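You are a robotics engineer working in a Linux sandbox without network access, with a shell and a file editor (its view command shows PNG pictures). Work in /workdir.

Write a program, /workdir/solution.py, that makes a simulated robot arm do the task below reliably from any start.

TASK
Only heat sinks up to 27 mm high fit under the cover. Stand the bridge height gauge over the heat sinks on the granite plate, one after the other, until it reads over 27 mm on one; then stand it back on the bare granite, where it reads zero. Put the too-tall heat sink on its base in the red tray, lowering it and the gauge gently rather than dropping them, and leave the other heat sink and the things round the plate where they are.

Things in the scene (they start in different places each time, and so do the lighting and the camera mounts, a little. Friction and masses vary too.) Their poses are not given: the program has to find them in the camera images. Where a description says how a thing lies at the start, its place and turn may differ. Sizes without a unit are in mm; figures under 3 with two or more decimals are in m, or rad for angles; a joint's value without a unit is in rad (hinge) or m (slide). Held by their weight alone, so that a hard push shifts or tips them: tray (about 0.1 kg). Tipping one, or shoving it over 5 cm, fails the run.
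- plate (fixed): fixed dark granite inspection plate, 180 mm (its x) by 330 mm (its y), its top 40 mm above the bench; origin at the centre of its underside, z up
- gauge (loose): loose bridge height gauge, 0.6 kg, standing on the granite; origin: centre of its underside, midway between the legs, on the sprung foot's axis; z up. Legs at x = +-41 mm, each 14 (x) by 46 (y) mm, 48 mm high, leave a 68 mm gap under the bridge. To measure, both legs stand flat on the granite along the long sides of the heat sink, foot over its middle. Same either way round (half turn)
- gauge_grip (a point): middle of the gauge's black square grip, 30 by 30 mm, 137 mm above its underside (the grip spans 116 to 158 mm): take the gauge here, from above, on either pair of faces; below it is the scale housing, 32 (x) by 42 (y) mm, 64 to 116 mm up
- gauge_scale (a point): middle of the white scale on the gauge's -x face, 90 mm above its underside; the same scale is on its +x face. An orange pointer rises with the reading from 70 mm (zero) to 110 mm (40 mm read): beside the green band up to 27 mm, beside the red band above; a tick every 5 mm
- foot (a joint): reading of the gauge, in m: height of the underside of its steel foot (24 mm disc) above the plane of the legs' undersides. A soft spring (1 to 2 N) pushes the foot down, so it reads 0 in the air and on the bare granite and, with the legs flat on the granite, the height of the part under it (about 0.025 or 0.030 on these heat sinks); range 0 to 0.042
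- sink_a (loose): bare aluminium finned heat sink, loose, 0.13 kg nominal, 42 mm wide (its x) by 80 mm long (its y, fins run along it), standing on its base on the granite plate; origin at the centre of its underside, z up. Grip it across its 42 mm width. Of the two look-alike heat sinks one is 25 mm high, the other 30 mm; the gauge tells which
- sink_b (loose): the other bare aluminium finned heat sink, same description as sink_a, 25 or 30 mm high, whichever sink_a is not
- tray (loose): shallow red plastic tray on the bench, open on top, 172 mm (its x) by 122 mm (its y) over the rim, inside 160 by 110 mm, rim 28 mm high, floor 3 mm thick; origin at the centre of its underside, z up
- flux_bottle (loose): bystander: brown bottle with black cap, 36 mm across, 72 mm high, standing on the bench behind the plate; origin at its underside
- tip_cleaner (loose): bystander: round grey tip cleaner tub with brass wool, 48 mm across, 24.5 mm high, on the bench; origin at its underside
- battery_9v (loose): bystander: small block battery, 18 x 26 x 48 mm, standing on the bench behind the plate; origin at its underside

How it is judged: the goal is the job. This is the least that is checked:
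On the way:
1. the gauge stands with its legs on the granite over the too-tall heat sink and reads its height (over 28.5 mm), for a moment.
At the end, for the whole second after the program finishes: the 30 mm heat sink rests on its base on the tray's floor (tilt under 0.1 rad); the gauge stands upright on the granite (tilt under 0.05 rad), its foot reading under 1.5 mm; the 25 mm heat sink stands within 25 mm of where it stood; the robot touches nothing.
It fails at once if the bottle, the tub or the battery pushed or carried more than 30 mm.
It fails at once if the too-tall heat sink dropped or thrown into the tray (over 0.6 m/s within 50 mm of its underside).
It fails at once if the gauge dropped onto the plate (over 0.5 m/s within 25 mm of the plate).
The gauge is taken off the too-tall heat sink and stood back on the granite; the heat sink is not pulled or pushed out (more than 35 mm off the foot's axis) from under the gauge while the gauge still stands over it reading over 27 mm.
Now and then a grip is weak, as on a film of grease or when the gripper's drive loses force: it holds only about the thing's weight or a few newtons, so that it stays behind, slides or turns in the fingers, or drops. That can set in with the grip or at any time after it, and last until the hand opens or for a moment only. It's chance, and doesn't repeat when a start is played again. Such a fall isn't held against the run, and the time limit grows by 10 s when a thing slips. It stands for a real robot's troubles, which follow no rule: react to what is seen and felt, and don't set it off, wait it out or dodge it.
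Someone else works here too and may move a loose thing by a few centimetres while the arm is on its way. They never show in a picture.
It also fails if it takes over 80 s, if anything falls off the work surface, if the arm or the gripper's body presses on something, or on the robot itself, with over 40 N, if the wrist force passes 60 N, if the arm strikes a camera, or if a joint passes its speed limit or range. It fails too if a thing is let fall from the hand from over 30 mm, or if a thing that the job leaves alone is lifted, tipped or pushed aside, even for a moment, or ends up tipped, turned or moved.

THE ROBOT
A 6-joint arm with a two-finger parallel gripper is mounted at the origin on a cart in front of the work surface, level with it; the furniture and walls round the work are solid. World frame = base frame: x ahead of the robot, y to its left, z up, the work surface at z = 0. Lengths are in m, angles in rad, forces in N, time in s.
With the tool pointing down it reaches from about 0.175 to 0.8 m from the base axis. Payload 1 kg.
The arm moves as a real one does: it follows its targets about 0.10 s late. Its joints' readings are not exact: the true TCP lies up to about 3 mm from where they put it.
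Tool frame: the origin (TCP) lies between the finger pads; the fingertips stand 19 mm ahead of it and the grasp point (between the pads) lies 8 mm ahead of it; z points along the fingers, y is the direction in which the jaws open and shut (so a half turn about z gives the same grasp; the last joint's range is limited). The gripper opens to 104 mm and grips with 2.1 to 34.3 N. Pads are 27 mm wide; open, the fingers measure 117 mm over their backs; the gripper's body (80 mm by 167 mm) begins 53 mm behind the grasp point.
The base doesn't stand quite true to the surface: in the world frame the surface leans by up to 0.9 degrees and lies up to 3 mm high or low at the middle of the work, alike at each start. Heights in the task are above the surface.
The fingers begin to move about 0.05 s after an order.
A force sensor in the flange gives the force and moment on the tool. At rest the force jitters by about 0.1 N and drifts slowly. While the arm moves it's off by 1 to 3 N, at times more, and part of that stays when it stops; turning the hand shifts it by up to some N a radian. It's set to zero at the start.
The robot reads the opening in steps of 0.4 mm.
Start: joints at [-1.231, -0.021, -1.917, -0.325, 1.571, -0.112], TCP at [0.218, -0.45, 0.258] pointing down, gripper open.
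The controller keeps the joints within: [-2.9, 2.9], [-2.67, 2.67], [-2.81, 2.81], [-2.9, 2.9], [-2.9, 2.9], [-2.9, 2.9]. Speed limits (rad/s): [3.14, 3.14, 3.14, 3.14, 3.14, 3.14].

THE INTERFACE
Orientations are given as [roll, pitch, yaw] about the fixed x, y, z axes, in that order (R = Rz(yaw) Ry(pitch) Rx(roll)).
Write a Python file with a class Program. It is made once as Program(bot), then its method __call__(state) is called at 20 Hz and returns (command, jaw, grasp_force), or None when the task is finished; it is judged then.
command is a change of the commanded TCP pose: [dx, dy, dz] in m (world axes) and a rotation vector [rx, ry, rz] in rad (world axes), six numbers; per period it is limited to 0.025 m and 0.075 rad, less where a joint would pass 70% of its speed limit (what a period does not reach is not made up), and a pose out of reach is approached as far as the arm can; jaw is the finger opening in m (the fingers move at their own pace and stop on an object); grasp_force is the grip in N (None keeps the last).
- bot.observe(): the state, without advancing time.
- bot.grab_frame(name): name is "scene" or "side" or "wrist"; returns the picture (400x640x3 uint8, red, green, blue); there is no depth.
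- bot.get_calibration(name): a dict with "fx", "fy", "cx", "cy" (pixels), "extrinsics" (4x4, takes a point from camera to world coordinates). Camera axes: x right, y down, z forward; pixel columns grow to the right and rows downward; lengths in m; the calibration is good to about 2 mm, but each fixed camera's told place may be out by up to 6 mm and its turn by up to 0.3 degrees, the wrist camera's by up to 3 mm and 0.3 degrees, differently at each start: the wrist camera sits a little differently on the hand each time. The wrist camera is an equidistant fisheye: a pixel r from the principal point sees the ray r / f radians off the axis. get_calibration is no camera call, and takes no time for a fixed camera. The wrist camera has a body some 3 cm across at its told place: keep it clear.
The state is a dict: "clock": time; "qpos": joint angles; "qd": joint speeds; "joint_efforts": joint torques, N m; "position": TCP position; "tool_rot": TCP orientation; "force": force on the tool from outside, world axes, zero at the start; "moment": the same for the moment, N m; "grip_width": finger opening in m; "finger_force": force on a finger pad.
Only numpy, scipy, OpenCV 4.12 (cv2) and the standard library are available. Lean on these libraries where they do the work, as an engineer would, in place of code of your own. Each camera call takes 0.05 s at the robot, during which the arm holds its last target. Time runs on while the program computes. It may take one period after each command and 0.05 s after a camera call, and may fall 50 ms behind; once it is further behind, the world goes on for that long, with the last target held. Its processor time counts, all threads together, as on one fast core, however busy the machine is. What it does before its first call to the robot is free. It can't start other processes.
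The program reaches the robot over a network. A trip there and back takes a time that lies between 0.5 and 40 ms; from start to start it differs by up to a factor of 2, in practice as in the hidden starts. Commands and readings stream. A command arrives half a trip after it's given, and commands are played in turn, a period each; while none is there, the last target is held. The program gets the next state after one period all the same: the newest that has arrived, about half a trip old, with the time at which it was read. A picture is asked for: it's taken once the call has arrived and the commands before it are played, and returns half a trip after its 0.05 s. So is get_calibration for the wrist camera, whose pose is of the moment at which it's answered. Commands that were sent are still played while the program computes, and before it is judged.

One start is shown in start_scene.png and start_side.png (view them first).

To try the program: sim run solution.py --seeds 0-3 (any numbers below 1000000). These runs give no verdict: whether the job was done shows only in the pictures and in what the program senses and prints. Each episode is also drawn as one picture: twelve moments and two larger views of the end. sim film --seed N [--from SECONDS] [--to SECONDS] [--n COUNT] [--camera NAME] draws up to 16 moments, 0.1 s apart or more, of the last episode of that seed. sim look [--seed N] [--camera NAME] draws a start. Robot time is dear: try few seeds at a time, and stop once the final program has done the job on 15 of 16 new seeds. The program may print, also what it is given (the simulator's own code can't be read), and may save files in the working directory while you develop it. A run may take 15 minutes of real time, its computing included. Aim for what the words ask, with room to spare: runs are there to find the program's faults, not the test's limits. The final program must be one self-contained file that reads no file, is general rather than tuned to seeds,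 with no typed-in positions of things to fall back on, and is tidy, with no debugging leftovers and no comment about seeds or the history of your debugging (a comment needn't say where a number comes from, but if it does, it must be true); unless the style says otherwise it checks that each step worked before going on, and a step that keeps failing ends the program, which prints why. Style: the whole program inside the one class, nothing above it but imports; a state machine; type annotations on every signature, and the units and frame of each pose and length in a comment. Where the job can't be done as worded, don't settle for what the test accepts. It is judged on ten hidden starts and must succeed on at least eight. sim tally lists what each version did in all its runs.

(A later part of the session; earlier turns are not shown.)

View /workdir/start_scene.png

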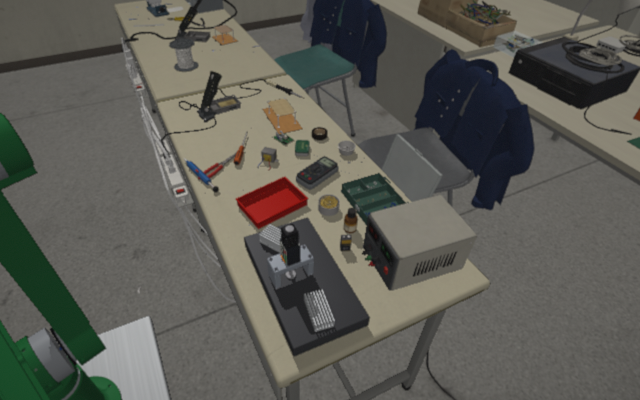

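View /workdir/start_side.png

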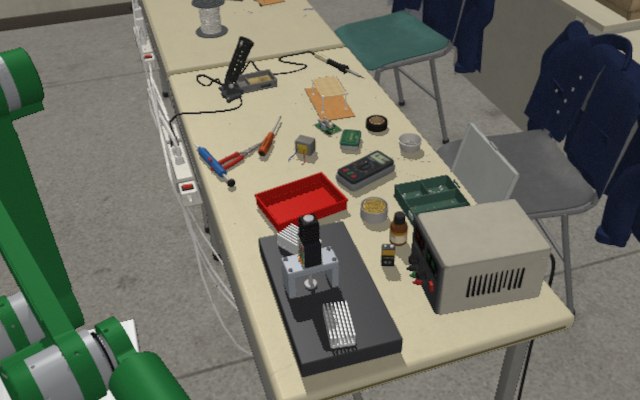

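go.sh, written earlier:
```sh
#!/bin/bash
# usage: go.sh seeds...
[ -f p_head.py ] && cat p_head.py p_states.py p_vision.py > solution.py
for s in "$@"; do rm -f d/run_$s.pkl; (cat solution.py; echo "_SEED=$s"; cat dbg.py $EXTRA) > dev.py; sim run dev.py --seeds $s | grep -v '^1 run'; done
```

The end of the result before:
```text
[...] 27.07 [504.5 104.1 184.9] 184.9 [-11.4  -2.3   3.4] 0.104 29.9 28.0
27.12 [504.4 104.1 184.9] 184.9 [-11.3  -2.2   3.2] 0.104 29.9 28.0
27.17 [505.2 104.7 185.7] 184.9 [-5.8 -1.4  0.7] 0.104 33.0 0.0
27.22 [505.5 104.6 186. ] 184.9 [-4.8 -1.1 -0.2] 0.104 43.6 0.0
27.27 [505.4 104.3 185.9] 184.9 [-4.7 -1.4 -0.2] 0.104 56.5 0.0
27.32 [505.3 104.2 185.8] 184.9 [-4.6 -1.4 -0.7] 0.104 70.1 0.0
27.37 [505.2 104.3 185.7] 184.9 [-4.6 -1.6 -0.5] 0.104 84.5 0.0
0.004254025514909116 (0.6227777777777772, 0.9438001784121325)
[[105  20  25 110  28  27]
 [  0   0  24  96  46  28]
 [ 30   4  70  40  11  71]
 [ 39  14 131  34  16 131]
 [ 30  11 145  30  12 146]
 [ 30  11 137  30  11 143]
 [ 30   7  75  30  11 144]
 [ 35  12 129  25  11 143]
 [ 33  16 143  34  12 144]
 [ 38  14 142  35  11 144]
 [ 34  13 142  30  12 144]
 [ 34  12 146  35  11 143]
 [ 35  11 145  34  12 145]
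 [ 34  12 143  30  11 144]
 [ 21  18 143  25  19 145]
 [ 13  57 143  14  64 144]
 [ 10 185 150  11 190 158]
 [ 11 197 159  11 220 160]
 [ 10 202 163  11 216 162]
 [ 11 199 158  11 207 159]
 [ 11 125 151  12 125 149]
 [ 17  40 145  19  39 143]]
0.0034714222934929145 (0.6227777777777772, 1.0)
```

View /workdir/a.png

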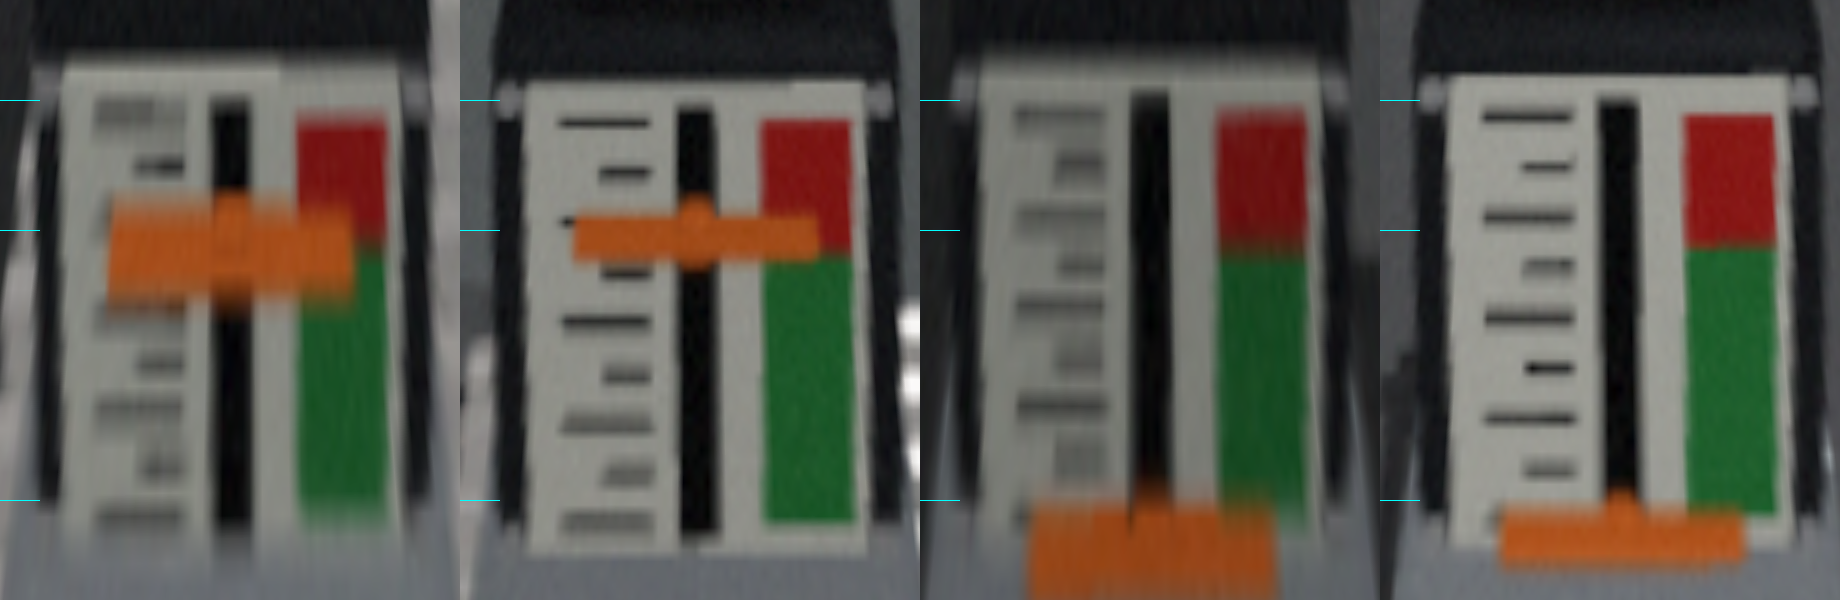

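```bash
cd /workdir; cat p_head.py p_states.py p_vision.py > solution.py; rm p_head.py p_states.py p_vision.py vis.py
cat > ed.py <<'E'
s=open('solution.py').read()
def rep(a,b):
    global s
    assert s.count(a)==1,(s.count(a),a)
    s=s.replace(a,b)
def fn(name,new):
    "replace a whole method"
    global s
    import re
    a=s.index('    def %s('%name)
    m=re.search(r'\n\n    (def |@|# ---)',s[a:])
    b=a+m.start()+1 if m else len(s)
    s=s[:a]+new.strip('\n')+'\n'+s[b:] if new else s[:a]+s[b+1:]
def save(): open('solution.py','w').write(s)
E
python3 - <<'E'
from ed import *
rep("# Sizes (x, y, z) in each thing's own frame, m","# Sizes (x, y, z) in each thing's own frame, m. In these frames the jaws always shut along y.")
rep("(0.042, 0.080, 0.0275)","(0.080, 0.042, 0.0275)")
rep("(0.172, 0.122, 0.028)","(0.122, 0.172, 0.028)")
rep("""[[fin * fin_pitch + side * fin_half_width, y, self.SINK_SIZE[2], -side, 0, 0]""","[[x, fin * fin_pitch + side * fin_half_width, self.SINK_SIZE[2], 0, -side, 0]")
rep("for y in np.linspace(-0.038","for x in np.linspace(-0.038")
rep("[[fin * fin_pitch, end * 0.04, self.SINK_SIZE[2], 0, -end, 0]","[[end * 0.04, fin * fin_pitch, self.SINK_SIZE[2], -end, 0, 0]")
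rep("np.abs(fins[:, 0])","np.abs(fins[:, 1])")
rep("""        self.too_tall: str | None = None
""","""        self.too_tall: str | None = None
        self.wrist_looks = 0
""")
rep("""        return self.State.TAKE_GAUGE

    def take_gauge""","""        # The things standing on the granite give its height better than its outline does.
        standing = ("gauge", *self.SINKS)
        self.granite = self.raised(self.granite, np.mean([self.height_of(self.poses[n]) for n in standing]))
        for name in standing:
            self.poses[name] = self.resting(self.poses[name])
        self.poses["tray"] = self.resting(self.poses["tray"], -self.PLATE_SIZE[2])
        return self.State.TAKE_GAUGE

    def take_gauge""")
fn('take_gauge','''
    def take_gauge(self) -> Generator[Program.Order, None, Program.State]:
        """Grips the gauge with a scale facing the wrist camera, and lifts it."""
        self.poses["gauge"] = self.facing(self.poses["gauge"], self.yaw_of(self.target))
        stops = (0.0,)
        if not self.agree(self.target, self.tool_over(self.poses["gauge"], self.GAUGE_TCP_HEIGHT), 0.015, 0.5):
            yield from self.rise()
            stops = (0.06, 0.0)
        self.jaw = self.JAW_OPEN
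        if not (yield from self.approach("gauge", self.GAUGE_TCP_HEIGHT, stops)):
            return self.setback("the gauge is not where it was", self.State.RECOVER_GAUGE)
        if not (yield from self.grip("gauge", self.GRIP_SIZE[1])):
            return self.setback("the fingers missed the gauge's grip", self.State.RECOVER_GAUGE)
        unloaded = self.state["force"][2]
        yield from self.move(self.raised(self.target, 0.012), 0.1, settle=0.2)
        if unloaded - self.state["force"][2] < 2.0:
            return self.setback("the gauge's weight is not felt", self.State.RECOVER_GAUGE)
        yield from self.move(self.holding(self.resting(self.poses["gauge"], self.CARRY_HEIGHT)), 0.1)
        if not self.still_held("gauge", self.look()) or self.height_of(self.poses["gauge"]) < self.CARRY_HEIGHT - 0.007:
            return self.setback("the gauge slipped on lifting", self.State.RECOVER_GAUGE)
        return self.State.PARK_GAUGE if self.too_tall else self.State.STAND_OVER_SINK
''')
fn('recover_gauge','''
    def recover_gauge(self) -> Generator[Program.Order, None, Program.State]:
        """Lets go of the gauge once it is borne up, and finds it afresh, upright or leaning."""
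        yield from self.put_back(7.0, self.GAUGE_TCP_HEIGHT - 0.004, self.JAW_OPEN)
        last = self.resting(self.poses["gauge"])
        views = yield from self.inspect(last)
        # After a fall, one leg or one side of both may be propped on a heat sink.
        leans = [(0.0, 0.0, 0.0), (0.0, 0.32, 0.015), (0.0, -0.32, 0.015)]
        for roll, pitch, height in leans:
            around = self.nudged(self.raised(last, height), np.r_[0, 0, 0, last[:3, :2] @ [roll, pitch]])
            rough = self.search("gauge", views, around, (0.08, 0.08), np.pi / 2, 0.0015)
            pose, _ = self.refine("gauge", views, rough, 0.005, 0.05, reaches=(0.006, 0.004, 0.002))
            if self.support("gauge", views, pose)[1] > 0.65:
                upright = self.resting(pose)
                self.poses["gauge"] = upright if self.agree(pose, upright, 0.006, 0.06) else pose
                for view in views:
                    self.track_all(view, self.SINKS)
                return self.State.TAKE_GAUGE
        return self.setback("no standing gauge in sight", self.State.RECOVER_GAUGE)
''')
fn('take_sink','''
    def take_sink(self) -> Generator[Program.Order, None, Program.State]:
        """Grips the too-tall heat sink across its width and lifts it."""
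        sink = self.too_tall
        yield from self.rise()
        self.poses[sink] = self.clearest_way(self.poses[sink])
        self.jaw = self.plan_opening()
        if not (yield from self.approach(sink, self.SINK_TCP_HEIGHT, (self.cruise_gap(self.poses[sink]),))):
            return self.setback("the heat sink is not where it was", self.State.LOCATE_SINK)
        if self.hand_room(self.poses[sink], self.poses["gauge"]) < 0.004:
            return self.setback("the gauge is in the hand's way", self.State.TAKE_GAUGE)
        self.jaw = self.plan_opening()
        if not (yield from self.approach(sink, self.SINK_TCP_HEIGHT, (0.032, 0.0))):
            return self.setback("the fingers did not get round the heat sink", self.State.LOCATE_SINK)
        if not (yield from self.grip(sink, self.SINK_SIZE[1])):
            return self.setback("the fingers missed the heat sink", self.State.LOCATE_SINK)
        seat = self.height_of(self.poses[sink])
        yield from self.move(self.raised(self.target, 0.025), 0.1)
        if not self.still_held(sink, self.look()) or self.height_of(self.poses[sink]) < seat + 0.017:
            return self.setback("the heat sink slipped on lifting", self.State.LOCATE_SINK)
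        return self.State.PLACE_SINK
''')
fn('place_sink','''
    def place_sink(self) -> Generator[Program.Order, None, Program.State]:
        """Carries the heat sink to the middle of the tray and lowers it to the floor."""
        sink = self.too_tall
        self.poses["tray"] = self.clearest_way(self.poses["tray"])
        spot = self.raised(self.poses["tray"], self.TRAY_FLOOR)
        route = self.plan_route(spot)
        for _ in range(5):
            for waypoint in route:
                if not (yield from self.move(self.holding(waypoint), 0.25, self.hand_empty, settle=0.0)):
                    break
            yield from self.wait(0.25)
            view = self.look()
            if not self.still_held(sink, view) and self.hand_empty():
                return self.setback("the heat sink slipped out on the way", self.State.LOCATE_SINK)
            seen = self.track("tray", view)
            spot = self.raised(self.poses["tray"], self.TRAY_FLOOR)
            over_rim = self.raised(spot, 0.04)
            if seen and self.agree(self.poses[sink], over_rim, 0.005, 0.08):
                break
            route = [over_rim]
        else:
            return self.setback("cannot line the heat sink up with the tray", self.State.PLACE_SINK)
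        if not (yield from self.set_down(spot, 3.5)) and self.height_of(self.target) > self.height_of(self.holding(spot)) + 0.02:
            return self.setback("the heat sink met something above the tray's floor", self.State.PLACE_SINK)
        yield from self.release(0.07)
        self.poses[sink] = spot
        return self.State.LOCATE_SINK
''')
fn('check_result','''
    def locate_sink(self) -> Generator[Program.Order, None, Program.State]:
        """Backs off and finds the too-tall heat sink: the job is done if it stands in the tray."""
        sink = self.too_tall
        yield from self.put_back(3.5, self.height_of(self.target) - 0.028, 0.062)
        last = self.poses[sink]
        views = yield from self.inspect(self.resting(last))
        self.track_all(views[-1], ("gauge", "tray"))
        levels = (self.TRAY_FLOOR - self.PLATE_SIZE[2], 0.0)  # m above the granite
        rough = [self.search(sink, views, self.resting(last, level), (0.1, 0.1), np.pi / 2, 0.0013) for level in levels]
        fits = [self.refine(sink, views, pose, 0.003, 0.03)[0] for pose in rough]
        pose = max(fits, key=lambda fit: np.prod(self.support(sink, views, fit)))
        if self.support(sink, views, pose)[1] < self.MIN_FOUND:
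            return self.setback("no upright too-tall heat sink in sight", self.State.LOCATE_SINK)
        level = min(levels, key=lambda height: abs(height - self.height_of(pose)))
        self.poses[sink] = self.resting(pose, level)
        in_tray = level < 0 and self.gap(pose[None, :3, 3], self.poses["tray"], self.TRAY_SIZE) < -0.02
        if in_tray and self.agree(pose, self.poses[sink], 0.008, 0.12):
            return self.State.DONE
        return self.State.TAKE_SINK
''')
import ed
ed.s=ed.s.replace('CHECK_RESULT','LOCATE_SINK').replace('self.check_result','self.locate_sink')
fn('approach','''
    def approach(self, name: str, tcp_height: float, stops: tuple[float, ...]) -> Generator[Program.Order, None, bool]:
        """Brings the open hand round a thing, lining up afresh at each stop (m above the grasp).

        At the grasp the TCP is tcp_height (m) above the thing's underside.
        """
        for stop in stops:
            for _ in range(4):
                aim = self.tool_over(self.poses[name], tcp_height)
                if not (yield from self.move(self.raised(aim, stop), 0.25 if stop else 0.07,
                                             self.bump_guard(15.0 if stop else 7.0))):
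                    return False
                if not self.track(name, self.look()):
                    return False
                grasp = self.tool_over(self.poses[name], tcp_height)
                if self.agree(aim, grasp, 0.005 if stop else 0.0025, 0.05):
                    break
                if not stop and not self.agree(aim, grasp, 0.012, 0.2):
                    return False
            else:
                return False
        return True

    def inspect(self, place: np.ndarray) -> Generator[Program.Order, None, list[Program.View]]:
        """Takes two wrist views from either side of a world pose in the plane of the granite."""
        yield from self.rise()
        centre = self.resting(self.make_pose(*place[:3, 3], self.yaw_of(self.target)))
        views = []
        for side in (1, -1):
            yield from self.move(self.viewpoint(centre @ self.make_pose(0.035 * side, 0.025 * side), 0.225))
            views.append(self.look())
        return views

    def put_back(self, force: float, lowest: float, opening: float) -> Generator[Program.Order, None, None]:
        """Opens a shut hand to opening (m), first lowering what it holds until force (N) bears on it.

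        The TCP goes no lower than lowest (m above the granite).
        """
        if self.jaw > 0:
            return
        if not self.hand_empty():
            goal = self.raised(self.target, lowest - self.height_of(self.target))
            yield from self.move(goal, 0.04, self.bump_guard(force))
        yield from self.release(opening)
''')
fn('still_held','''
    def still_held(self, name: str, view: Program.View) -> bool:
        """Whether the thing is still seen in the fingers; updates its pose in world and hand."""
        tool = self.tool_pose()
        self.poses[name] = tool @ self.in_hand
        if self.hand_empty():
            return False
        slid = [tool @ self.make_pose(z=slide) @ self.in_hand for slide in np.arange(0, 0.036, 0.003)]
        likeliest = max(slid, key=lambda pose: self.support(name, [view], pose)[1])
        pose, _ = self.refine(name, [view], likeliest, 0.001, 0.01)
        if self.support(name, [view], pose)[1] < self.MIN_FOUND:
            return False
        if not self.agree(pose, self.poses[name], 0.004, 0.03):
            self.poses[name], self.in_hand = pose, np.linalg.inv(tool) @ pose
        return True
''')
fn('stand_gauge','''
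    def stand_gauge(self, spot: np.ndarray, needed: set[str], success: Program.State,
                    again: Program.State) -> Generator[Program.Order, None, Program.State]:
        """Carries the gauge to a world pose and stands it there, if the needed heat sinks are seen."""
        hover = self.raised(self.holding(spot), self.CARRY_HEIGHT)
        sag = self.height_of(hover) - self.height_of(self.target)
        if sag > 0.003:
            yield from self.move(self.raised(self.target, sag), 0.1)
        load, bumped = self.state["force"][2], self.bump_guard(12.0)
        arrived = yield from self.move(
            hover, 0.15, lambda: self.hand_empty() or bumped() or self.state["force"][2] > load + 4.0)
        view = self.look()
        if not self.still_held("gauge", view) or self.height_of(self.poses["gauge"]) < 0.018:
            return self.setback("the gauge slipped on the way", self.State.RECOVER_GAUGE)
        if not arrived or not self.agree(self.poses["gauge"], self.raised(spot, self.CARRY_HEIGHT), 0.005, 0.04):
            return self.setback("the gauge is not over its place", again)
        before = dict(self.poses)
        if not needed <= self.track_all(view, self.SINKS):
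            yield from self.peek(spot)
            return self.setback("the heat sink was not seen under the gauge", again)
        if not all(self.agree(before[sink], self.poses[sink], 0.005 if sink in needed else 0.012, 0.1) for sink in self.SINKS):
            return self.setback("a heat sink is not quite where it was", again)
        if not (yield from self.set_down(spot, 7.0)):
            return self.setback("the gauge did not meet the granite as expected",
                                again if self.height_of(self.tool_pose() @ self.in_hand) > 0.005 else self.State.RECOVER_GAUGE)
        self.poses["gauge"] = spot
        yield from self.release(0.08)
        return success

    def peek(self, spot: np.ndarray) -> Generator[Program.Order, None, None]:
        """Draws the held gauge back from over a world pose to see the heat sinks it hides."""
        aside = self.holding(spot @ self.make_pose(-0.06, 0.0, self.CARRY_HEIGHT))
        yield from self.move(aside, 0.15, self.hand_empty)
        view = self.look()
        if self.still_held("gauge", view):
            self.track_all(view, self.SINKS)
''')
rep("self.plan_straddle, self.State","self.plan_straddle(), {self.untested[0]}, self.State")
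rep("self.plan_parking, self.State","self.plan_parking(), set(), self.State")
fn('set_down','''
    def set_down(self, spot: np.ndarray, force: float) -> Generator[Program.Order, None, bool]:
        """Lowers the held thing to a world pose; true if it is borne up by force (N) there."""
        down = self.holding(spot)
        rest = self.state["force"][2]

        def stop() -> bool:
            return self.hand_empty() or self.state["force"][2] - rest > force

        if (yield from self.move(self.raised(down, 0.006), 0.06, stop, settle=0.0)):
            if (yield from self.move(self.raised(down, -0.008), 0.018, stop)):
                return False
        return not self.hand_empty() and self.height_of(self.target) < self.height_of(down) + 0.012
''')
fn('take_reading','''
    def take_reading(self) -> Generator[Program.Order, None, float | None]:
        """Reads the released gauge (m), swinging the open hand back for a squarer view of it."""
        view = self.look()
        if not self.track("gauge", view):
            return None
        stance, _ = self.refine("gauge", [view], self.poses["gauge"], 0.001, 0.03)
        if not self.agree(stance, self.resting(stance), 0.005, 0.05):
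            return None
        upright = self.target
        yield from self.move(self.nudged(upright, np.r_[0, 0, 0, -0.4 * upright[:3, 1]]))
        reading = self.read_scale(self.look())
        yield from self.move(upright, settle=0.0)
        return reading
''')
fn('read_scale','''
    def read_scale(self, view: Program.View) -> float | None:
        """Reading (m), from how far the pointer's top edge lies below the top of the red band."""
        zs, ys = np.arange(0.058, 0.122, 0.0002), np.arange(-0.02, 0.02, 0.0005)  # gauge's frame, m
        face = np.dstack([np.full((len(zs), len(ys)), 0.017), *np.meshgrid(ys, zs)])
        colours = self.sample(view, view.rgb, self.to_world(self.poses["gauge"], face)).astype(np.float32)
        red, green, blue = cv2.split(colours)
        hue = (green - blue) / np.maximum(red - blue, 1)
        vivid = red - green > 0.5 * np.percentile(red - green, 98)
        # Rows with at least 5 mm of red band, and with at least 14 mm of orange pointer
        band = np.sum(vivid & (hue < 0.18), axis=1) >= 10
        pointer = np.sum(vivid & (hue >= 0.18), axis=1) >= 28
        if not band.any() or not pointer.any():
            return None
        band_top, pointer_edge = 0.040, 0.0005  # m: reading there; edge's height above the reading
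        return float(band_top - (zs[band].max() - zs[pointer].max()) - pointer_edge)
''')
rep("abs(reading) > 0.005","abs(reading) > 0.0025")
fn('plan_straddle','''
    def plan_straddle(self) -> np.ndarray:
        """World pose for the gauge over the next heat sink, off centre only if the legs need room."""
        sink = self.poses[self.untested[0]]
        centre = self.facing(sink @ self.make_pose(yaw=np.pi / 2), self.yaw_of(self.target))
        # x, y, z (m) and yaw (rad), in the frame of the centred gauge
        shifts = np.mgrid[-0.004:0.004:5j, -0.009:0.009:7j, 0:1, -0.1:0.1:5j].reshape(4, -1).T
        spots = centre @ np.array([self.make_pose(*shift) for shift in shifts])
        legs = np.hstack([self.outlines(spots, (0.014, 0.046, 0.0), x) for x in (-0.041, 0.041)])
        room = np.min([self.gap(legs, sink, self.SINK_SIZE), self.edge_margin(legs) + 0.009,
                       self.gap(legs, self.other_sink(self.untested[0]), self.SINK_SIZE)], axis=0)
        return spots[np.argmax(np.minimum(room, 0.01) - np.abs(shifts) @ [0.2, 0.2, 0, 0.02])]
''')
fn('plan_sink_grasp','''
    def clearest_way(self, pose: np.ndarray) -> np.ndarray:
        """The way round of a world pose that keeps a hand lined up with it off the gauge."""
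        return max(self.ways_round(pose), key=lambda way: min(self.hand_room(way, self.poses["gauge"]), 0.04)
                   - 0.001 * abs(self.yaw_of(way) - self.yaw_of(self.target)))

    def cruise_gap(self, sink: np.ndarray) -> float:
        """How far (m) the grasp of a heat sink at a world pose lies below cruising height."""
        return self.CRUISE_HEIGHT - self.SINK_TCP_HEIGHT - self.height_of(sink)

    def plan_route(self, spot: np.ndarray) -> list[np.ndarray]:
        """World poses that take the held heat sink over a world pose, low unless the gauge is between."""
        ends = (self.resting(self.tool_pose() @ self.in_hand), self.resting(spot))
        room = min(self.hand_room(self.between(*ends, share), self.poses["gauge"]) for share in np.linspace(0, 1, 25))
        return [self.raised(end, 0.075 if room > 0.015 else 0.18) for end in ends]
''')
fn('plan_opening','''
    def plan_opening(self) -> float:
        """Jaw opening (m) that shares the room between the too-tall heat sink and its neighbour."""
        def room(opening: float) -> float:
            fingers = self.outlines(self.poses[self.too_tall], (0.03, opening + 0.022, 0.0))
            return min((opening - self.SINK_SIZE[1]) / 2,
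                       self.gap(fingers, self.other_sink(self.too_tall), self.SINK_SIZE))

        return float(max(np.arange(0.05, 0.075, 0.002), key=room))
''')
fn('move','''
    def between(self, start: np.ndarray, end: np.ndarray, share: float) -> np.ndarray:
        """World pose part of the way between two, turning the way that the last joint can."""
        sweep = self.bearing(end) + self.wrist_turn(end) - self.bearing(start) - self.wrist_turn(start)
        spin = np.r_[np.zeros(5), sweep]
        rest = self.step_between(start, self.nudged(end, -spin))
        return self.nudged(self.nudged(start, share * rest), share * spin)

    def move(self, goal: np.ndarray, speed: float = 0.4, guard: Callable[[], bool] | None = None,
             settle: float = 0.25) -> Generator[Program.Order, None, bool]:
        """Moves the TCP straight to a world pose at a peak speed (m/s), then rests for settle (s).

        Stops where it is, and returns false, as soon as the guard fires.
        """
        start = self.target
        step = 2 * self.step_between(start, self.between(start, goal, 0.5))
        distance, angle = np.linalg.norm(step[:3]), np.linalg.norm(step[3:])
        turn_speed, acceleration = 1.3, 1.5  # peaks: rad/s, m/s^2
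        duration = max(1.5 * distance / speed, 1.5 * angle / turn_speed, np.sqrt(6 * distance / acceleration), 0.25)
        for phase in np.linspace(0, 1, int(duration / self.PERIOD) + 2)[1:]:
            if guard is not None and guard():
                here = self.tool_pose()
                for _ in range(4):
                    yield self.order_towards(here)
                return False
            yield self.order_towards(self.between(start, goal, phase ** 2 * (3 - 2 * phase)))
        yield from self.wait(settle)
        return True

    def order_towards(self, pose: np.ndarray) -> Program.Order:
        """One period's order that takes the target towards a world pose, within the step limits."""
        step = self.step_between(self.target, pose)
        step /= max(1.0, np.linalg.norm(step[:3]) / 0.024, np.linalg.norm(step[3:]) / 0.07)
        self.target = self.nudged(self.target, step)
        return step, self.jaw, self.GRIP_FORCE
''')
fn('look','''
    def look(self, camera: str = "wrist") -> Program.View:
        """Takes a picture with the arm at rest."""
        if camera == "wrist":
            # The controller does not tell its target, so it is averaged from where the arm rests.
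            self.wrist_looks += 1
            error = self.step_between(self.target, self.tool_pose())
            self.target = self.nudged(self.target, error / min(self.wrist_looks, 4))
        return self.make_view(self.bot.grab_frame(camera), self.bot.get_calibration(camera), camera == "wrist")
''')
fn('track','''
    def track(self, name: str, view: Program.View) -> bool:
        """Looks for a thing near its last pose and at that height; updates the pose if it is seen."""
        rough = self.search(name, [view], self.poses[name], (0.06, 0.06), 0.5, 0.002 if name == "tray" else 0.0012)
        pose, _ = self.refine(name, [view], rough, 1e-5)
        in_sight, found = self.support(name, [view], pose)
        if in_sight < 0.12 or found < self.MIN_FOUND:
            return False
        self.poses[name] = pose
        return True
''')
fn('track_all','''
    def track_all(self, view: Program.View, names: tuple[str, ...]) -> set[str]:
        """Tracks those of the things that should be in sight; returns the ones seen."""
        return {name for name in names
                if self.support(name, [view], self.poses[name])[0] > 0.12 and self.track(name, view)}
''')
save()
E
./go.sh 0 1 2 3; python3 u.py 0 | tail -42
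```

```text
seed 0: ran (45.08 s, 5.26 s of it while the program computed)
  peaks (forces smoothed over 0.04 s; joint_speed as a share of its limit): {'wrist_N': 7.84, 'joint_speed': 0.47}
  printed:
     18.2 s: the gauge reads 30.3 mm on sink_2
     26.7 s: the gauge reads -0.1 mm on the granite
     42.9 s: done
seed 0 drawn, picture: /workdir/pics/film_22_0.png
seed 1: ran (57.06 s, 6.22 s of it while the program computed)
  peaks (forces smoothed over 0.04 s; joint_speed as a share of its limit): {'wrist_N': 10.31, 'joint_speed': 0.47}
  printed:
     19.9 s: the gauge reads 29.9 mm on sink_2
     29.8 s: the gauge reads -0.3 mm on the granite
     37.2 s: the heat sink slipped out on the way
     54.8 s: done
seed 1 drawn, picture: /workdir/pics/film_23_1.png
seed 2: ran (56.03 s, 7.54 s of it while the program computed)
  peaks (forces smoothed over 0.04 s; joint_speed as a share of its limit): {'wrist_N': 9.31, 'joint_speed': 0.48}; upsets: ['tray was moved 19 mm at 33.0 s']
  printed:
     14.7 s: a heat sink is not quite where it was
     20.0 s: the gauge reads 29.9 mm on sink_2
     24.3 s: a heat sink is not quite where it was
     29.8 s: the gauge reads 0.5 mm on the granite
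     50.5 s: the fingers did not get round the heat sink
     53.7 s: done
seed 2 drawn, picture: /workdir/pics/film_24_2.png
seed 3: ran (46.55 s, 4.86 s of it while the program computed)
  peaks (forces smoothed over 0.04 s; joint_speed as a share of its limit): {'wrist_N': 7.21, 'joint_speed': 0.54}; upsets: ['tray was moved 25 mm at 7.5 s']
  printed:
     17.1 s: the gauge reads 30.1 mm on sink_2
     25.8 s: the gauge reads 0.1 mm on the granite
     44.0 s: done
seed 3 drawn, picture: /workdir/pics/film_25_3.png
 13.8 view 7 tool (-40.5 -88.1 186.8 | 7.9 -0.1 -180.0) err [ 0.4 -0.5  0.6  0.5 -1.2 -1.1] F [-5.1 -1.9 -6.1]
 13.8     fit gauge (-40.3 -87.5 43.9 | 7.7 -0.1 -0.0) [0.62 0.94]
 13.8     fit sink_1 (12.7 103.4 -0.0 | 80.8 0.0 0.0) [0.92 0.91]
 13.8     fit sink_2 (-40.6 -88.2 0.0 | -81.9 -0.0 -0.0) [0.3  0.81]
 16.6 view 8 tool (-40.7 -86.5 142.7 | 8.1 -0.1 -179.9) err [-0.1  0.5 -0.3  1.1  0.5  0.7] F [-5.4 -1.4 -0.2]
 16.6     fit gauge (-40.1 -87.5 -0.0 | 7.9 -0.0 0.0) [0.62 0.94]
 16.6     fit gauge (-39.7 -87.4 0.1 | 7.9 -0.3 -0.0) [0.62 0.94]
 17.6 view 9 tool (-40.7 -86.7 143.4 | 8.0 22.7 -180.0) err [-0.   0.2  0.3  0.6 -1.6 -0.1] F [-5.3 -2.   0.5]
 18.2 ## the gauge reads 30.3 mm on sink_2
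 18.8 view 10 tool (-40.0 -87.2 142.9 | 7.9 0.0 -180.0) err [ 0.1  0.2 -0.1  0.1  0.7  0.7] F [-5.6 -1.9 -0.2]
 18.8     fit gauge (-40.1 -87.5 0.0 | 8.0 -0.0 0.0) [0.62 0.92]
 20.8 view 11 tool (-40.5 -87.3 185.2 | 7.9 0.2 -180.0) err [-0.3  0.1 -0.5  0.4  1.4 -0. ] F [-5.2 -2.  -6.2]
 20.8     fit gauge (-40.5 -87.2 42.5 | 8.0 -0.0 0.0) [0.62 0.94]
 22.3 view 12 tool (-20.1 14.7 186.2 | -15.2 0.0 180.0) err [-0.1 -0.2  0.3 -0.4 -0.1 -1.3] F [-4.2 -0.7 -6.3]
 22.3     fit gauge (-19.7 14.4 43.5 | -15.3 -0.1 -0.0) [0.62 1.  ]
 22.3     fit sink_1 (15.5 102.7 0.0 | 80.7 -0.0 -0.0) [0.92 0.98]
 22.3     fit sink_2 (-45.0 -90.4 -0.0 | -82.1 0.0 0.0) [0.92 0.75]
 25.1 view 13 tool (-19.0 15.5 142.7 | -15.0 -0.1 -179.9) err [ 0.3  0.1  0.2  0.1 -0.6  0.9] F [-4.2 -0.4 -0.4]
 25.1     fit gauge (-18.9 15.4 0.0 | -14.9 0.0 -0.0) [0.62 0.99]
 25.1     fit gauge (-18.5 15.4 0.0 | -15.0 -0.3 0.1) [0.62 0.98]
 26.1 view 14 tool (-19.1 14.2 142.8 | -15.0 22.7 -179.9) err [ 0.  -0.9  0.2 -0.3 -1.2 -0.2] F [-3.7 -0.5  1.9]
 26.7 ## the gauge reads -0.1 mm on the granite
 28.8 view 15 tool (-44.7 -91.0 205.2 | -82.3 0.0 -180.0) err [ 0.2 -0.4  0.1  0.1 -0.1 -1.6] F [ 1.3  0.1 -0.3]
 28.8     fit sink_2 (-45.5 -89.4 0.0 | -82.1 0.0 0.0) [0.87 0.61]
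 30.2 view 16 tool (-45.6 -88.4 62.3 | -82.0 0.0 -180.0) err [-0.   0.8  0.2  0.5 -0.3  1.9] F [ 2.  -0.7  0.2]
 30.2     fit sink_2 (-45.7 -89.8 0.0 | -82.2 0.0 0.0) [0.87 0.76]
 31.3 view 17 tool (-45.8 -89.7 29.8 | -82.2 0.0 180.0) err [-0.   0.1 -0.2  0.5  0.3  0.2] F [ 2.1 -0.5  0. ]
 31.3     fit sink_2 (-45.7 -90.5 0.0 | -82.2 0.0 0.0) [0.75 0.84]
 32.5 view 18 tool (-46.6 -89.7 53.8 | -82.1 0.0 179.8) err [-0.6  0.1 -0.8  0.1  2.1  0.8] F [ 1.6 -0.1 -2.3]
 32.5     fit sink_2 (-46.3 -90.8 25.4 | -82.2 -0.1 -0.1) [0.68 0.81]
 35.9 view 19 tool (4.3 264.7 209.8 | -95.3 -0.0 -179.9) err [ 0.1 -0.1  0.1 -0.9 -0.9 -0.3] F [ 2.  -1.5 -1.3]
 35.9     fit sink_2 (4.5 264.7 181.2 | -95.3 -0.1 0.1) [0.68 0.76]
 35.9     fit tray (6.9 263.4 -40.0 | -95.3 -0.0 -0.0) [0.76 0.66]
 37.5 view 20 tool (7.3 264.8 33.4 | -95.3 0.1 -180.0) err [ 0.3  0.4  0.5  0.9 -0.8  0.2] F [ 2.7 -1.5 -1.4]
 37.5     fit sink_2 (7.2 263.6 4.7 | -95.2 -0.0 0.0) [0.72 0.79]
 37.5     fit tray (5.7 262.6 -40.0 | -95.2 -0.0 -0.0) [0.74 0.65]
 42.0 view 21 tool (34.5 302.4 225.3 | -95.3 0.0 -180.0) err [-0.  -0.5  0.2  0.3 -0.1 -0.3] F [ 2.6 -1.6 -0.4]
 42.9 view 22 tool (-9.8 378.3 224.8 | -95.1 -0.0 -180.0) err [-0.6  0.7 -0.2 -0.4 -0.2  2.7] F [ 2.4 -1.5 -0.2]
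 42.9     fit tray (9.2 264.3 -40.0 | -95.2 -0.0 -0.0) [1.   0.53]
 42.9     fit sink_2 (8.5 263.5 -29.1 | -95.1 -0.0 -0.1) [0.87 0.75]
 42.9     fit sink_2 (7.8 263.1 -2.8 | -95.3 -0.2 -0.1) [0.9  0.55]
 42.9 ## done
```

```bash
cd /workdir; python3 u.py 1 | awk '$1>32'; python3 u.py 1 f 35.6 37.4; python3 u.py 2
```

View /workdir/pics/film_23_1.png

```text
 33.4 view 16 tool (8.9 113.4 62.4 | -3.1 -0.0 180.0) err [ 0.5 -0.1  0.3 -0.2 -0.1  0.1] F [1.1 3.4 0.3]
 33.4     fit sink_2 (8.3 114.0 -0.0 | -3.1 0.0 0.0) [0.87 0.93]
 34.6 view 17 tool (8.3 113.5 29.7 | -3.1 0.1 180.0) err [ 0.1 -0.4 -0.2 -0.2  0.7 -0.1] F [1.2 3.6 0.8]
 34.6     fit sink_2 (8.5 113.8 -0.0 | -3.2 -0.0 0.0) [0.72 0.93]
 35.8 view 18 tool (7.4 115.4 54.1 | -3.0 0.2 -179.8) err [-0.8  1.1 -0.6  2.3  2.3  1.5] F [ 1.3  4.6 -1.5]
 35.8     fit sink_2 (7.6 115.6 23.1 | -2.9 0.1 0.2) [0.73 0.93]
 37.2 view 19 tool (8.7 120.8 106.5 | 0.6 -0.2 179.9) err [ 0.6 -0.6  0.2 -0.5 -0.3 -0.9] F [ 1.6  4.1 -0.2]
 37.2 ## the heat sink slipped out on the way
 39.3 view 20 tool (-34.6 146.3 224.9 | 0.8 0.0 180.0) err [-0.3  0.5 -0.  -0.   0.2  1.3] F [ 1.4  3.8 -0.3]
 40.3 view 21 tool (-103.4 93.7 225.0 | 0.6 0.0 -180.0) err [ 0.4 -0.7 -0.   0.   0.  -0.9] F [ 1.3  3.8 -0.1]
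 40.3     fit gauge (15.0 -103.0 0.0 | 15.3 0.0 0.0) [0.95 0.73]
 40.3     fit tray (-2.3 302.8 -40.0 | 79.7 0.0 0.0) [1.   0.73]
 40.3     fit sink_2 (7.7 115.1 -32.6 | 9.5 -0.1 1.3) [0.89 0.56]
 40.3     fit sink_2 (6.3 123.8 11.4 | 10.0 -0.2 0.9) [0.86 0.88]
 42.2 view 22 tool (5.8 122.4 204.6 | 9.9 0.1 180.0) err [-0.2 -1.  -0.3 -0.7  0.7 -1.3] F [0.7 4.2 0.3]
 42.2     fit sink_2 (5.6 122.2 0.0 | 10.2 0.0 0.0) [0.87 0.92]
 43.6 view 23 tool (5.9 123.6 62.7 | 10.3 -0.1 -180.0) err [ 0.1  1.   0.5  0.7 -1.   1.5] F [1.2 4.5 0.1]
 43.6     fit sink_2 (5.6 121.7 0.0 | 10.1 0.0 0.0) [0.87 0.89]
 44.8 view 24 tool (5.5 121.6 29.9 | 10.1 0.0 180.0) err [-0.  -0.1 -0.1 -0.6 -0.1  0.3] F [ 1.1  4.4 -0.3]
 44.8     fit sink_2 (5.6 122.0 0.0 | 10.1 0.0 0.0) [0.72 0.93]
 46.0 view 25 tool (5.1 121.5 54.3 | 10.1 0.1 180.0) err [-0.3 -0.1 -0.5 -0.7  0.9 -0.3] F [ 0.7  4.3 -1.8]
 46.0     fit sink_2 (5.4 122.6 25.5 | 10.1 0.0 0.0) [0.67 0.93]
 48.3 view 26 tool (-1.6 302.6 105.5 | 79.7 -0.1 179.9) err [-0.1  0.1  0.4  0.7 -0.6  1. ] F [-2.   6.  -1.2]
 48.3     fit sink_2 (-2.4 303.5 76.5 | 80.0 -0.1 -0.1) [0.7  0.83]
 48.3     fit tray (2.6 301.2 -40.0 | 79.9 0.0 0.0) [0.74 0.69]
 49.3 view 27 tool (4.5 300.3 33.4 | 79.7 -0.0 179.9) err [ 0.9 -0.4  0.4  0.4 -1.  -1.4] F [-2.3  6.  -1.6]
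 49.3     fit sink_2 (3.4 299.9 1.7 | 79.9 -0.1 -0.1) [0.69 0.85]
 49.3     fit tray (0.1 301.5 -40.0 | 79.7 0.0 0.0) [0.74 0.67]
 53.9 view 28 tool (-31.3 262.4 225.0 | 79.5 0.0 180.0) err [ 0.8 -0.8 -0.  -0.1 -0.3 -2.2] F [-2.1  6.  -0.2]
 54.8 view 29 tool (3.7 185.6 224.8 | 79.6 -0.1 -179.9) err [-0.5 -0.2 -0.2  1.   0.9 -0.4] F [-2.3  5.8  0.2]
 54.8     fit tray (-2.2 301.1 -40.0 | 79.9 0.0 0.0) [1.   0.53]
 54.8     fit sink_2 (-1.3 304.0 -32.2 | 79.7 0.2 0.4) [0.9  0.92]
 54.8     fit sink_2 (-0.6 303.9 -4.9 | 79.2 -0.1 0.8) [0.9  0.59]
 54.8 ## done
35.62 [506.7 201.3  91.7] 96.5 [ 1.5  3.5 -0.9] 0.0 41.7 28.0
35.67 [506.9 201.8  94.3] 96.5 [ 1.6  3.7 -1.1] 0.0 41.7 28.0
35.73 [506.8 202.2  95.5] 96.5 [ 1.1  3.6 -1. ] 0.0 41.7 28.0
35.77 [506.4 202.7  95.7] 96.5 [ 1.2  3.8 -1.3] 0.0 41.7 28.0
35.83 [506.2 203.3  95.7] 98.0 [ 1.3  4.6 -1.5] 0.0 41.7 28.0
36.01 [506.5 202.6  95.9] 102.6 [ 1.   3.8 -1.4] 0.0 41.7 28.0
36.06 [506.5 202.6  96. ] 109.3 [ 1.4  3.7 -1.5] 0.0 41.7 28.0
36.11 [506.2 202.5  96.9] 117.2 [ 1.   3.2 -2.5] 0.0 41.7 28.0
36.16 [506.  202.4  99.6] 125.5 [ 1.2  4.2 -2.9] 0.0 41.7 28.0
36.21 [506.  202.3 104.8] 133.4 [ 1.3  3.5 -2.9] 0.0 41.7 28.0
36.26 [506.4 202.2 111.8] 140.0 [ 1.3  3.8 -1.5] 0.0 41.7 28.0
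36.31 [506.6 202.3 119.8] 144.6 [ 1.7  3.3 -2.3] 0.0 41.7 28.0
36.36 [506.8 202.4 127.9] 146.3 [ 1.6  3.2 -1.2] 0.0 41.7 28.0
36.41 [507.1 202.5 135.4] 146.3 [ 2.1  2.8 -1. ] 0.0 41.7 28.0
36.46 [507.3 202.5 141.4] 146.4 [ 1.4  3.3 -0.5] 0.0 41.7 28.0
36.51 [507.4 202.6 145.1] 146.4 [ 1.4  3.4 -1.2] 0.0 41.7 28.0
36.56 [507.1 202.8 146.4] 146.4 [ 2.   4.1 -2. ] 0.0 41.7 28.0
36.61 [506.6 203.1 146.3] 146.4 [ 1.2  3.7 -1.2] 0.0 42.1 12.7
36.66 [506.5 203.7 146.5] 146.4 [ 0.8  3.4 -1.1] 0.0 42.1 11.6
36.71 [506.5 205.6 147.2] 146.4 [ 1.6  2.9 -0.6] 0.0 41.7 11.4
36.76 [506.1 209.4 147.9] 147.5 [ 1.3  3.4 -0. ] 0.0 22.7 0.0
36.81 [505.7 213.5 148.5] 147.9 [ 0.6  3.5 -0.3] 0.0 8.0 0.0
36.86 [504.6 218.  148.7] 147.9 [ 1.2  3.7 -0.4] 0.0 2.7 0.0
36.91 [504.7 217.7 148.7] 147.9 [0.7 3.5 0.2] 0.0 1.1 0.0
36.96 [506.3 213.5 149. ] 147.9 [0.9 4.6 0.9] 0.0 0.4 0.0
37.01 [507.8 208.8 149. ] 147.9 [2.4 0.5 1. ] 0.0 0.4 0.0
37.06 [507.4 209.1 148.7] 147.9 [0.8 4.4 0.4] 0.0 0.4 0.0
37.11 [507.3 208.5 148.4] 147.9 [ 1.2  4.5 -0. ] 0.0 0.4 0.0
37.16 [507.2 208.5 148.2] 147.9 [ 1.1  4.2 -0.1] 0.0 0.4 0.0
37.21 [506.9 208.6 148.1] 148.0 [ 1.6  4.1 -0.2] 0.062 0.4 0.0
37.39 [506.4 209.  147.9] 148.0 [ 1.5  4.5 -0.3] 0.062 0.4 0.0
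  0.0 view 0 tool (218.8 -447.3 254.8 | -64.0 0.5 -179.9) err [0. 0. 0. 0. 0. 0.] F [0. 0. 0.]
  2.5 view 1 tool (-95.9 -41.9 237.3 | -40.2 -0.4 179.8) err [ 0.  0.  0. -0.  0. -0.] F [ 0.1 -0.1 -0.4]
  3.7 view 2 tool (-17.3 -0.6 235.4 | 0.0 -0.0 -180.0) err [ 0.3 -0.3  0.2  0.2 -0.4  0.3] F [-0.1  0.8  0.3]
  4.8 view 3 tool (-98.4 66.2 235.8 | 34.4 -0.1 -180.0) err [ 0.7  0.2  0.5  0.7 -0.9 -0.2] F [-0.1  1.5 -0.1]
  4.8     fit plate (3.2 22.4 -41.8 | -3.8 -0.0 0.1) [0.92 0.97] (478.2 122.4 -1.8 | -3.8 -0.0 0.1) [-2.1 -2.1 -1.2]
  4.8     fit gauge (-17.9 6.7 2.9 | -28.8 -0.0 0.0) [0.83 0.95]
  4.8     fit sink_1 (2.7 -106.2 1.1 | -86.2 -0.0 0.0) [0.87 0.91]
  4.8     fit sink_2 (-16.0 122.3 4.6 | -14.3 0.0 -0.0) [0.86 0.97]
  8.9 view 4 tool (-17.9 4.6 202.6 | -29.1 -0.0 179.9) err [-0.1 -1.5 -0.3 -1.3  0.5 -4. ] F [0.3 0.4 0.4]
  8.9     fit gauge (-17.2 6.7 0.0 | -29.0 0.0 -0.0) [0.63 0.94]
 10.7 view 5 tool (-17.0 7.0 143.2 | -28.9 0.0 -180.0) err [ 0.1  0.2  0.2  0.5 -0.4  0.5] F [0.1 0.3 0. ]
 10.7     fit gauge (-17.0 6.1 0.0 | -28.5 0.0 -0.0) [0.62 0.98]
 12.7 view 6 tool (-17.2 7.0 185.9 | -28.7 0.1 -179.9) err [-0.1  0.4 -0.1  1.1  0.4  0.6] F [ 0.   0.4 -6.3]
 12.7     fit gauge (-16.4 7.6 43.0 | -29.4 -0.0 -0.2) [0.62 1.  ]
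 14.7 view 7 tool (-7.7 115.9 186.6 | -104.6 -0.0 -179.9) err [ 0.2 -0.3  0.5 -0.5 -1.1 -1.4] F [-0.2 -0.5 -5.8]
 14.7     fit gauge (-6.0 114.8 43.7 | -105.3 -0.1 0.0) [0.62 0.98]
 14.7     fit sink_1 (2.1 -100.7 0.0 | -92.8 0.0 -0.0) [0.27 0.67]
 14.7     fit sink_2 (-13.4 120.2 0.0 | -14.0 -0.0 -0.0) [0.28 1.  ]
 14.7 ## a heat sink is not quite where it was
 15.5 view 8 tool (-5.0 114.0 185.9 | -104.2 -0.0 -180.0) err [ 0.2 -0.2 -0.1 -0.2  0.1 -0.2] F [-1.1 -0.4 -5.8]
 15.5     fit gauge (-3.0 113.0 40.2 | -105.4 -0.3 -0.0) [0.62 0.85]
 15.5     fit sink_1 (1.9 -100.4 0.0 | -93.6 0.0 -0.0) [0.28 0.62]
 15.5     fit sink_2 (-13.4 120.1 0.0 | -14.1 -0.0 -0.0) [0.24 1.  ]
 18.4 view 9 tool (-4.5 114.8 142.8 | -104.5 0.1 -179.8) err [ 0.2 -0.4 -0.1 -2.  -0.8 -1.8] F [-0.6 -0.4  0.5]
 18.4     fit gauge (-4.0 114.9 0.0 | -105.0 -0.0 0.0) [0.62 0.97]
 18.4     fit gauge (-3.6 114.4 0.1 | -105.2 -0.3 0.2) [0.62 0.98]
 19.4 view 10 tool (-3.5 114.6 144.0 | -104.3 23.1 -179.7) err [ 0.9 -0.5  0.8 -1.2 -1.7 -0.9] F [-0.5 -1.2 -0.6]
 20.0 ## the gauge reads 29.9 mm on sink_2
 20.5 view 11 tool (-4.9 116.0 142.5 | -104.8 0.0 179.9) err [-0.6  0.8 -0.4  0.7  1.   2.5] F [-0.5 -1.  -0.6]
 20.5     fit gauge (-3.8 114.7 0.0 | -105.1 -0.0 0.0) [0.62 0.97]
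 22.6 view 12 tool (-5.0 115.8 184.9 | -104.9 0.1 179.8) err [-0.3  0.  -0.5 -0.4  1.3  0.7] F [-0.9 -1.6 -6.8]
 22.6     fit gauge (-4.1 114.6 42.4 | -105.5 -0.2 -0.2) [0.62 0.97]
 24.3 view 13 tool (49.0 5.4 186.1 | -89.9 0.2 179.9) err [ 0.  -0.3  0.3  0.6 -0.3 -0.1] F [-0.5 -0.5 -6. ]
 24.3     fit gauge (50.3 5.3 43.7 | -90.3 -0.1 -0.1) [0.62 0.98]
 24.3     fit sink_1 (4.2 -107.8 -0.0 | -86.0 0.0 -0.0) [0.9  0.92]
 24.3     fit sink_2 (-16.2 121.7 0.0 | -14.0 -0.0 -0.0) [0.2  0.88]
 24.3 ## a heat sink is not quite where it was
 25.2 view 14 tool (48.3 7.8 185.5 | -89.6 0.2 179.8) err [-0.3  1.5 -0.1  0.8  0.6  2.5] F [-0.3 -0.7 -6.5]
 25.2     fit gauge (49.7 6.4 43.1 | -90.2 -0.1 -0.1) [0.62 0.94]
 25.2     fit sink_1 (4.3 -108.8 -0.0 | -86.1 0.0 -0.0) [0.9  0.92]
 25.2     fit sink_2 (-15.5 120.6 0.0 | -14.4 -0.0 -0.0) [0.2  0.99]
 28.1 view 15 tool (50.2 6.3 142.7 | -89.9 0.3 -179.9) err [ 0.2  0.   0.2  0.2 -0.6 -0.4] F [-0.1 -0.5 -0.1]
 28.1     fit gauge (50.8 5.5 0.0 | -90.0 -0.0 0.0) [0.62 0.98]
 28.1     fit gauge (50.4 5.2 0.1 | -89.8 -0.2 -0.2) [0.62 0.98]
 29.2 view 16 tool (51.2 4.4 143.4 | -90.0 23.1 -179.9) err [ 0.9 -1.5  0.6 -1.1 -0.7 -2.9] F [-0.4 -1.5 -0.2]
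 29.8 ## the gauge reads 0.5 mm on the granite
 32.1 view 17 tool (-15.6 121.1 204.8 | -14.3 0.0 179.9) err [-0.1  0.3 -0.1 -1.3  0.6  1.2] F [-0.2  0.4 -0.6]
 32.1     fit sink_2 (-14.1 121.4 0.0 | -14.1 -0.0 -0.0) [0.87 1.  ]
 33.5 view 18 tool (-14.3 121.6 62.3 | -14.1 -0.0 180.0) err [-0.1  0.2  0.2 -0.3 -0.1 -0. ] F [-0.1  0.8 -0.1]
 33.5     fit sink_2 (-14.0 121.6 0.0 | -14.4 -0.0 -0.0) [0.87 0.87]
 34.7 view 19 tool (-14.3 121.9 29.7 | -14.4 0.0 180.0) err [-0.2  0.3 -0.3 -0.3  0.6  0.3] F [-0.3  0.8  0. ]
 34.7     fit sink_2 (-13.7 121.5 0.0 | -14.3 -0.0 -0.0) [0.75 0.88]
 36.0 view 20 tool (-15.2 122.7 54.1 | -14.3 0.2 -180.0) err [-0.8  0.8 -0.6  1.5  2.3  0.9] F [ 0.3  0.4 -2. ]
 36.0     fit sink_2 (-13.5 123.3 25.5 | -14.6 0.1 0.1) [0.7  0.82]
 38.3 view 21 tool (-24.0 272.3 105.2 | -90.3 0.0 179.9) err [ 0.  -0.2  0.4  0.   0.  -1.4] F [-0.5 -0.7 -1.3]
 38.3     fit sink_2 (-25.4 269.2 55.1 | -90.4 0.0 0.0) [0.83 0.7 ]
 38.3     fit tray (-1.1 262.6 -40.0 | -88.8 0.0 -0.0) [0.75 0.66]
 39.3 view 22 tool (1.3 264.7 53.0 | -88.8 -0.1 179.9) err [ 0.8 -0.8 -0.  -0.9 -0.1 -1.5] F [-0.7 -1.3 -1.7]
 39.3     fit sink_2 (-0.9 262.3 -0.3 | -89.1 -0.1 0.0) [0.82 0.81]
 39.3     fit tray (1.7 262.6 -40.0 | -88.8 0.0 -0.0) [0.75 0.67]
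 44.3 view 23 tool (25.6 305.6 225.3 | -88.6 0.0 180.0) err [-0.  -0.5  0.2  0.2  0.2 -0.2] F [-0.5 -0.6  0.1]
 45.2 view 24 tool (-27.3 376.1 224.7 | -88.3 -0.1 -180.0) err [-0.8  0.9 -0.2 -0.9 -0.2  3.6] F [-0.8 -0.7 -0. ]
 45.2     fit tray (0.9 261.8 -40.0 | -88.9 0.0 -0.0) [1.  0.7]
 45.2     fit sink_2 (4.3 265.9 -28.0 | -88.9 0.1 -0.5) [0.89 0.88]
 45.2     fit sink_2 (4.3 265.8 -3.5 | -88.9 0.3 0.1) [0.9  0.54]
 47.7 view 25 tool (5.6 265.1 204.6 | -89.2 -0.0 179.9) err [ 0.9 -0.6 -0.3 -0.   0.7 -3.2] F [-0.1 -0.5  0.1]
 47.7     fit sink_2 (3.1 266.6 -37.0 | -88.7 0.0 -0.0) [0.87 0.83]
 49.3 view 26 tool (1.9 268.0 25.4 | -88.6 0.1 180.0) err [-0.8  1.1  0.3  0.7  0.   2.2] F [-0.7 -0.5 -0. ]
 49.3     fit sink_2 (4.4 266.1 -37.0 | -88.5 0.0 -0.0) [0.87 0.81]
 50.5 view 27 tool (4.4 266.1 -7.3 | -88.5 0.0 180.0) err [ 0.  -0.1 -0.2  0.1  0.5  0.1] F [-0.4 -0.5  0.8]
 50.5     fit sink_2 (31.6 246.5 -37.0 | -89.1 -0.0 0.0) [0.81 0.49]
 50.5 ## the fingers did not get round the heat sink
 52.8 view 28 tool (56.5 288.1 225.4 | -88.7 -0.0 -180.0) err [ 0.7 -1.5  0.3 -0.  -0.2 -2.3] F [-1.  -1.  -0.1]
 53.7 view 29 tool (2.3 360.2 224.7 | -88.2 -0.1 -180.0) err [-0.9  1.1 -0.2 -0.7 -0.1  3.7] F [-0.1 -0.8 -0. ]
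 53.7     fit tray (3.1 261.1 -40.0 | -89.1 0.0 -0.0) [0.91 0.65]
 53.7     fit sink_2 (1.9 266.9 -38.8 | -88.8 0.5 -1.1) [0.89 0.69]
 53.7     fit sink_2 (32.5 261.2 -3.6 | -88.5 -0.1 0.3) [0.91 0.41]
 53.7 ## done
```

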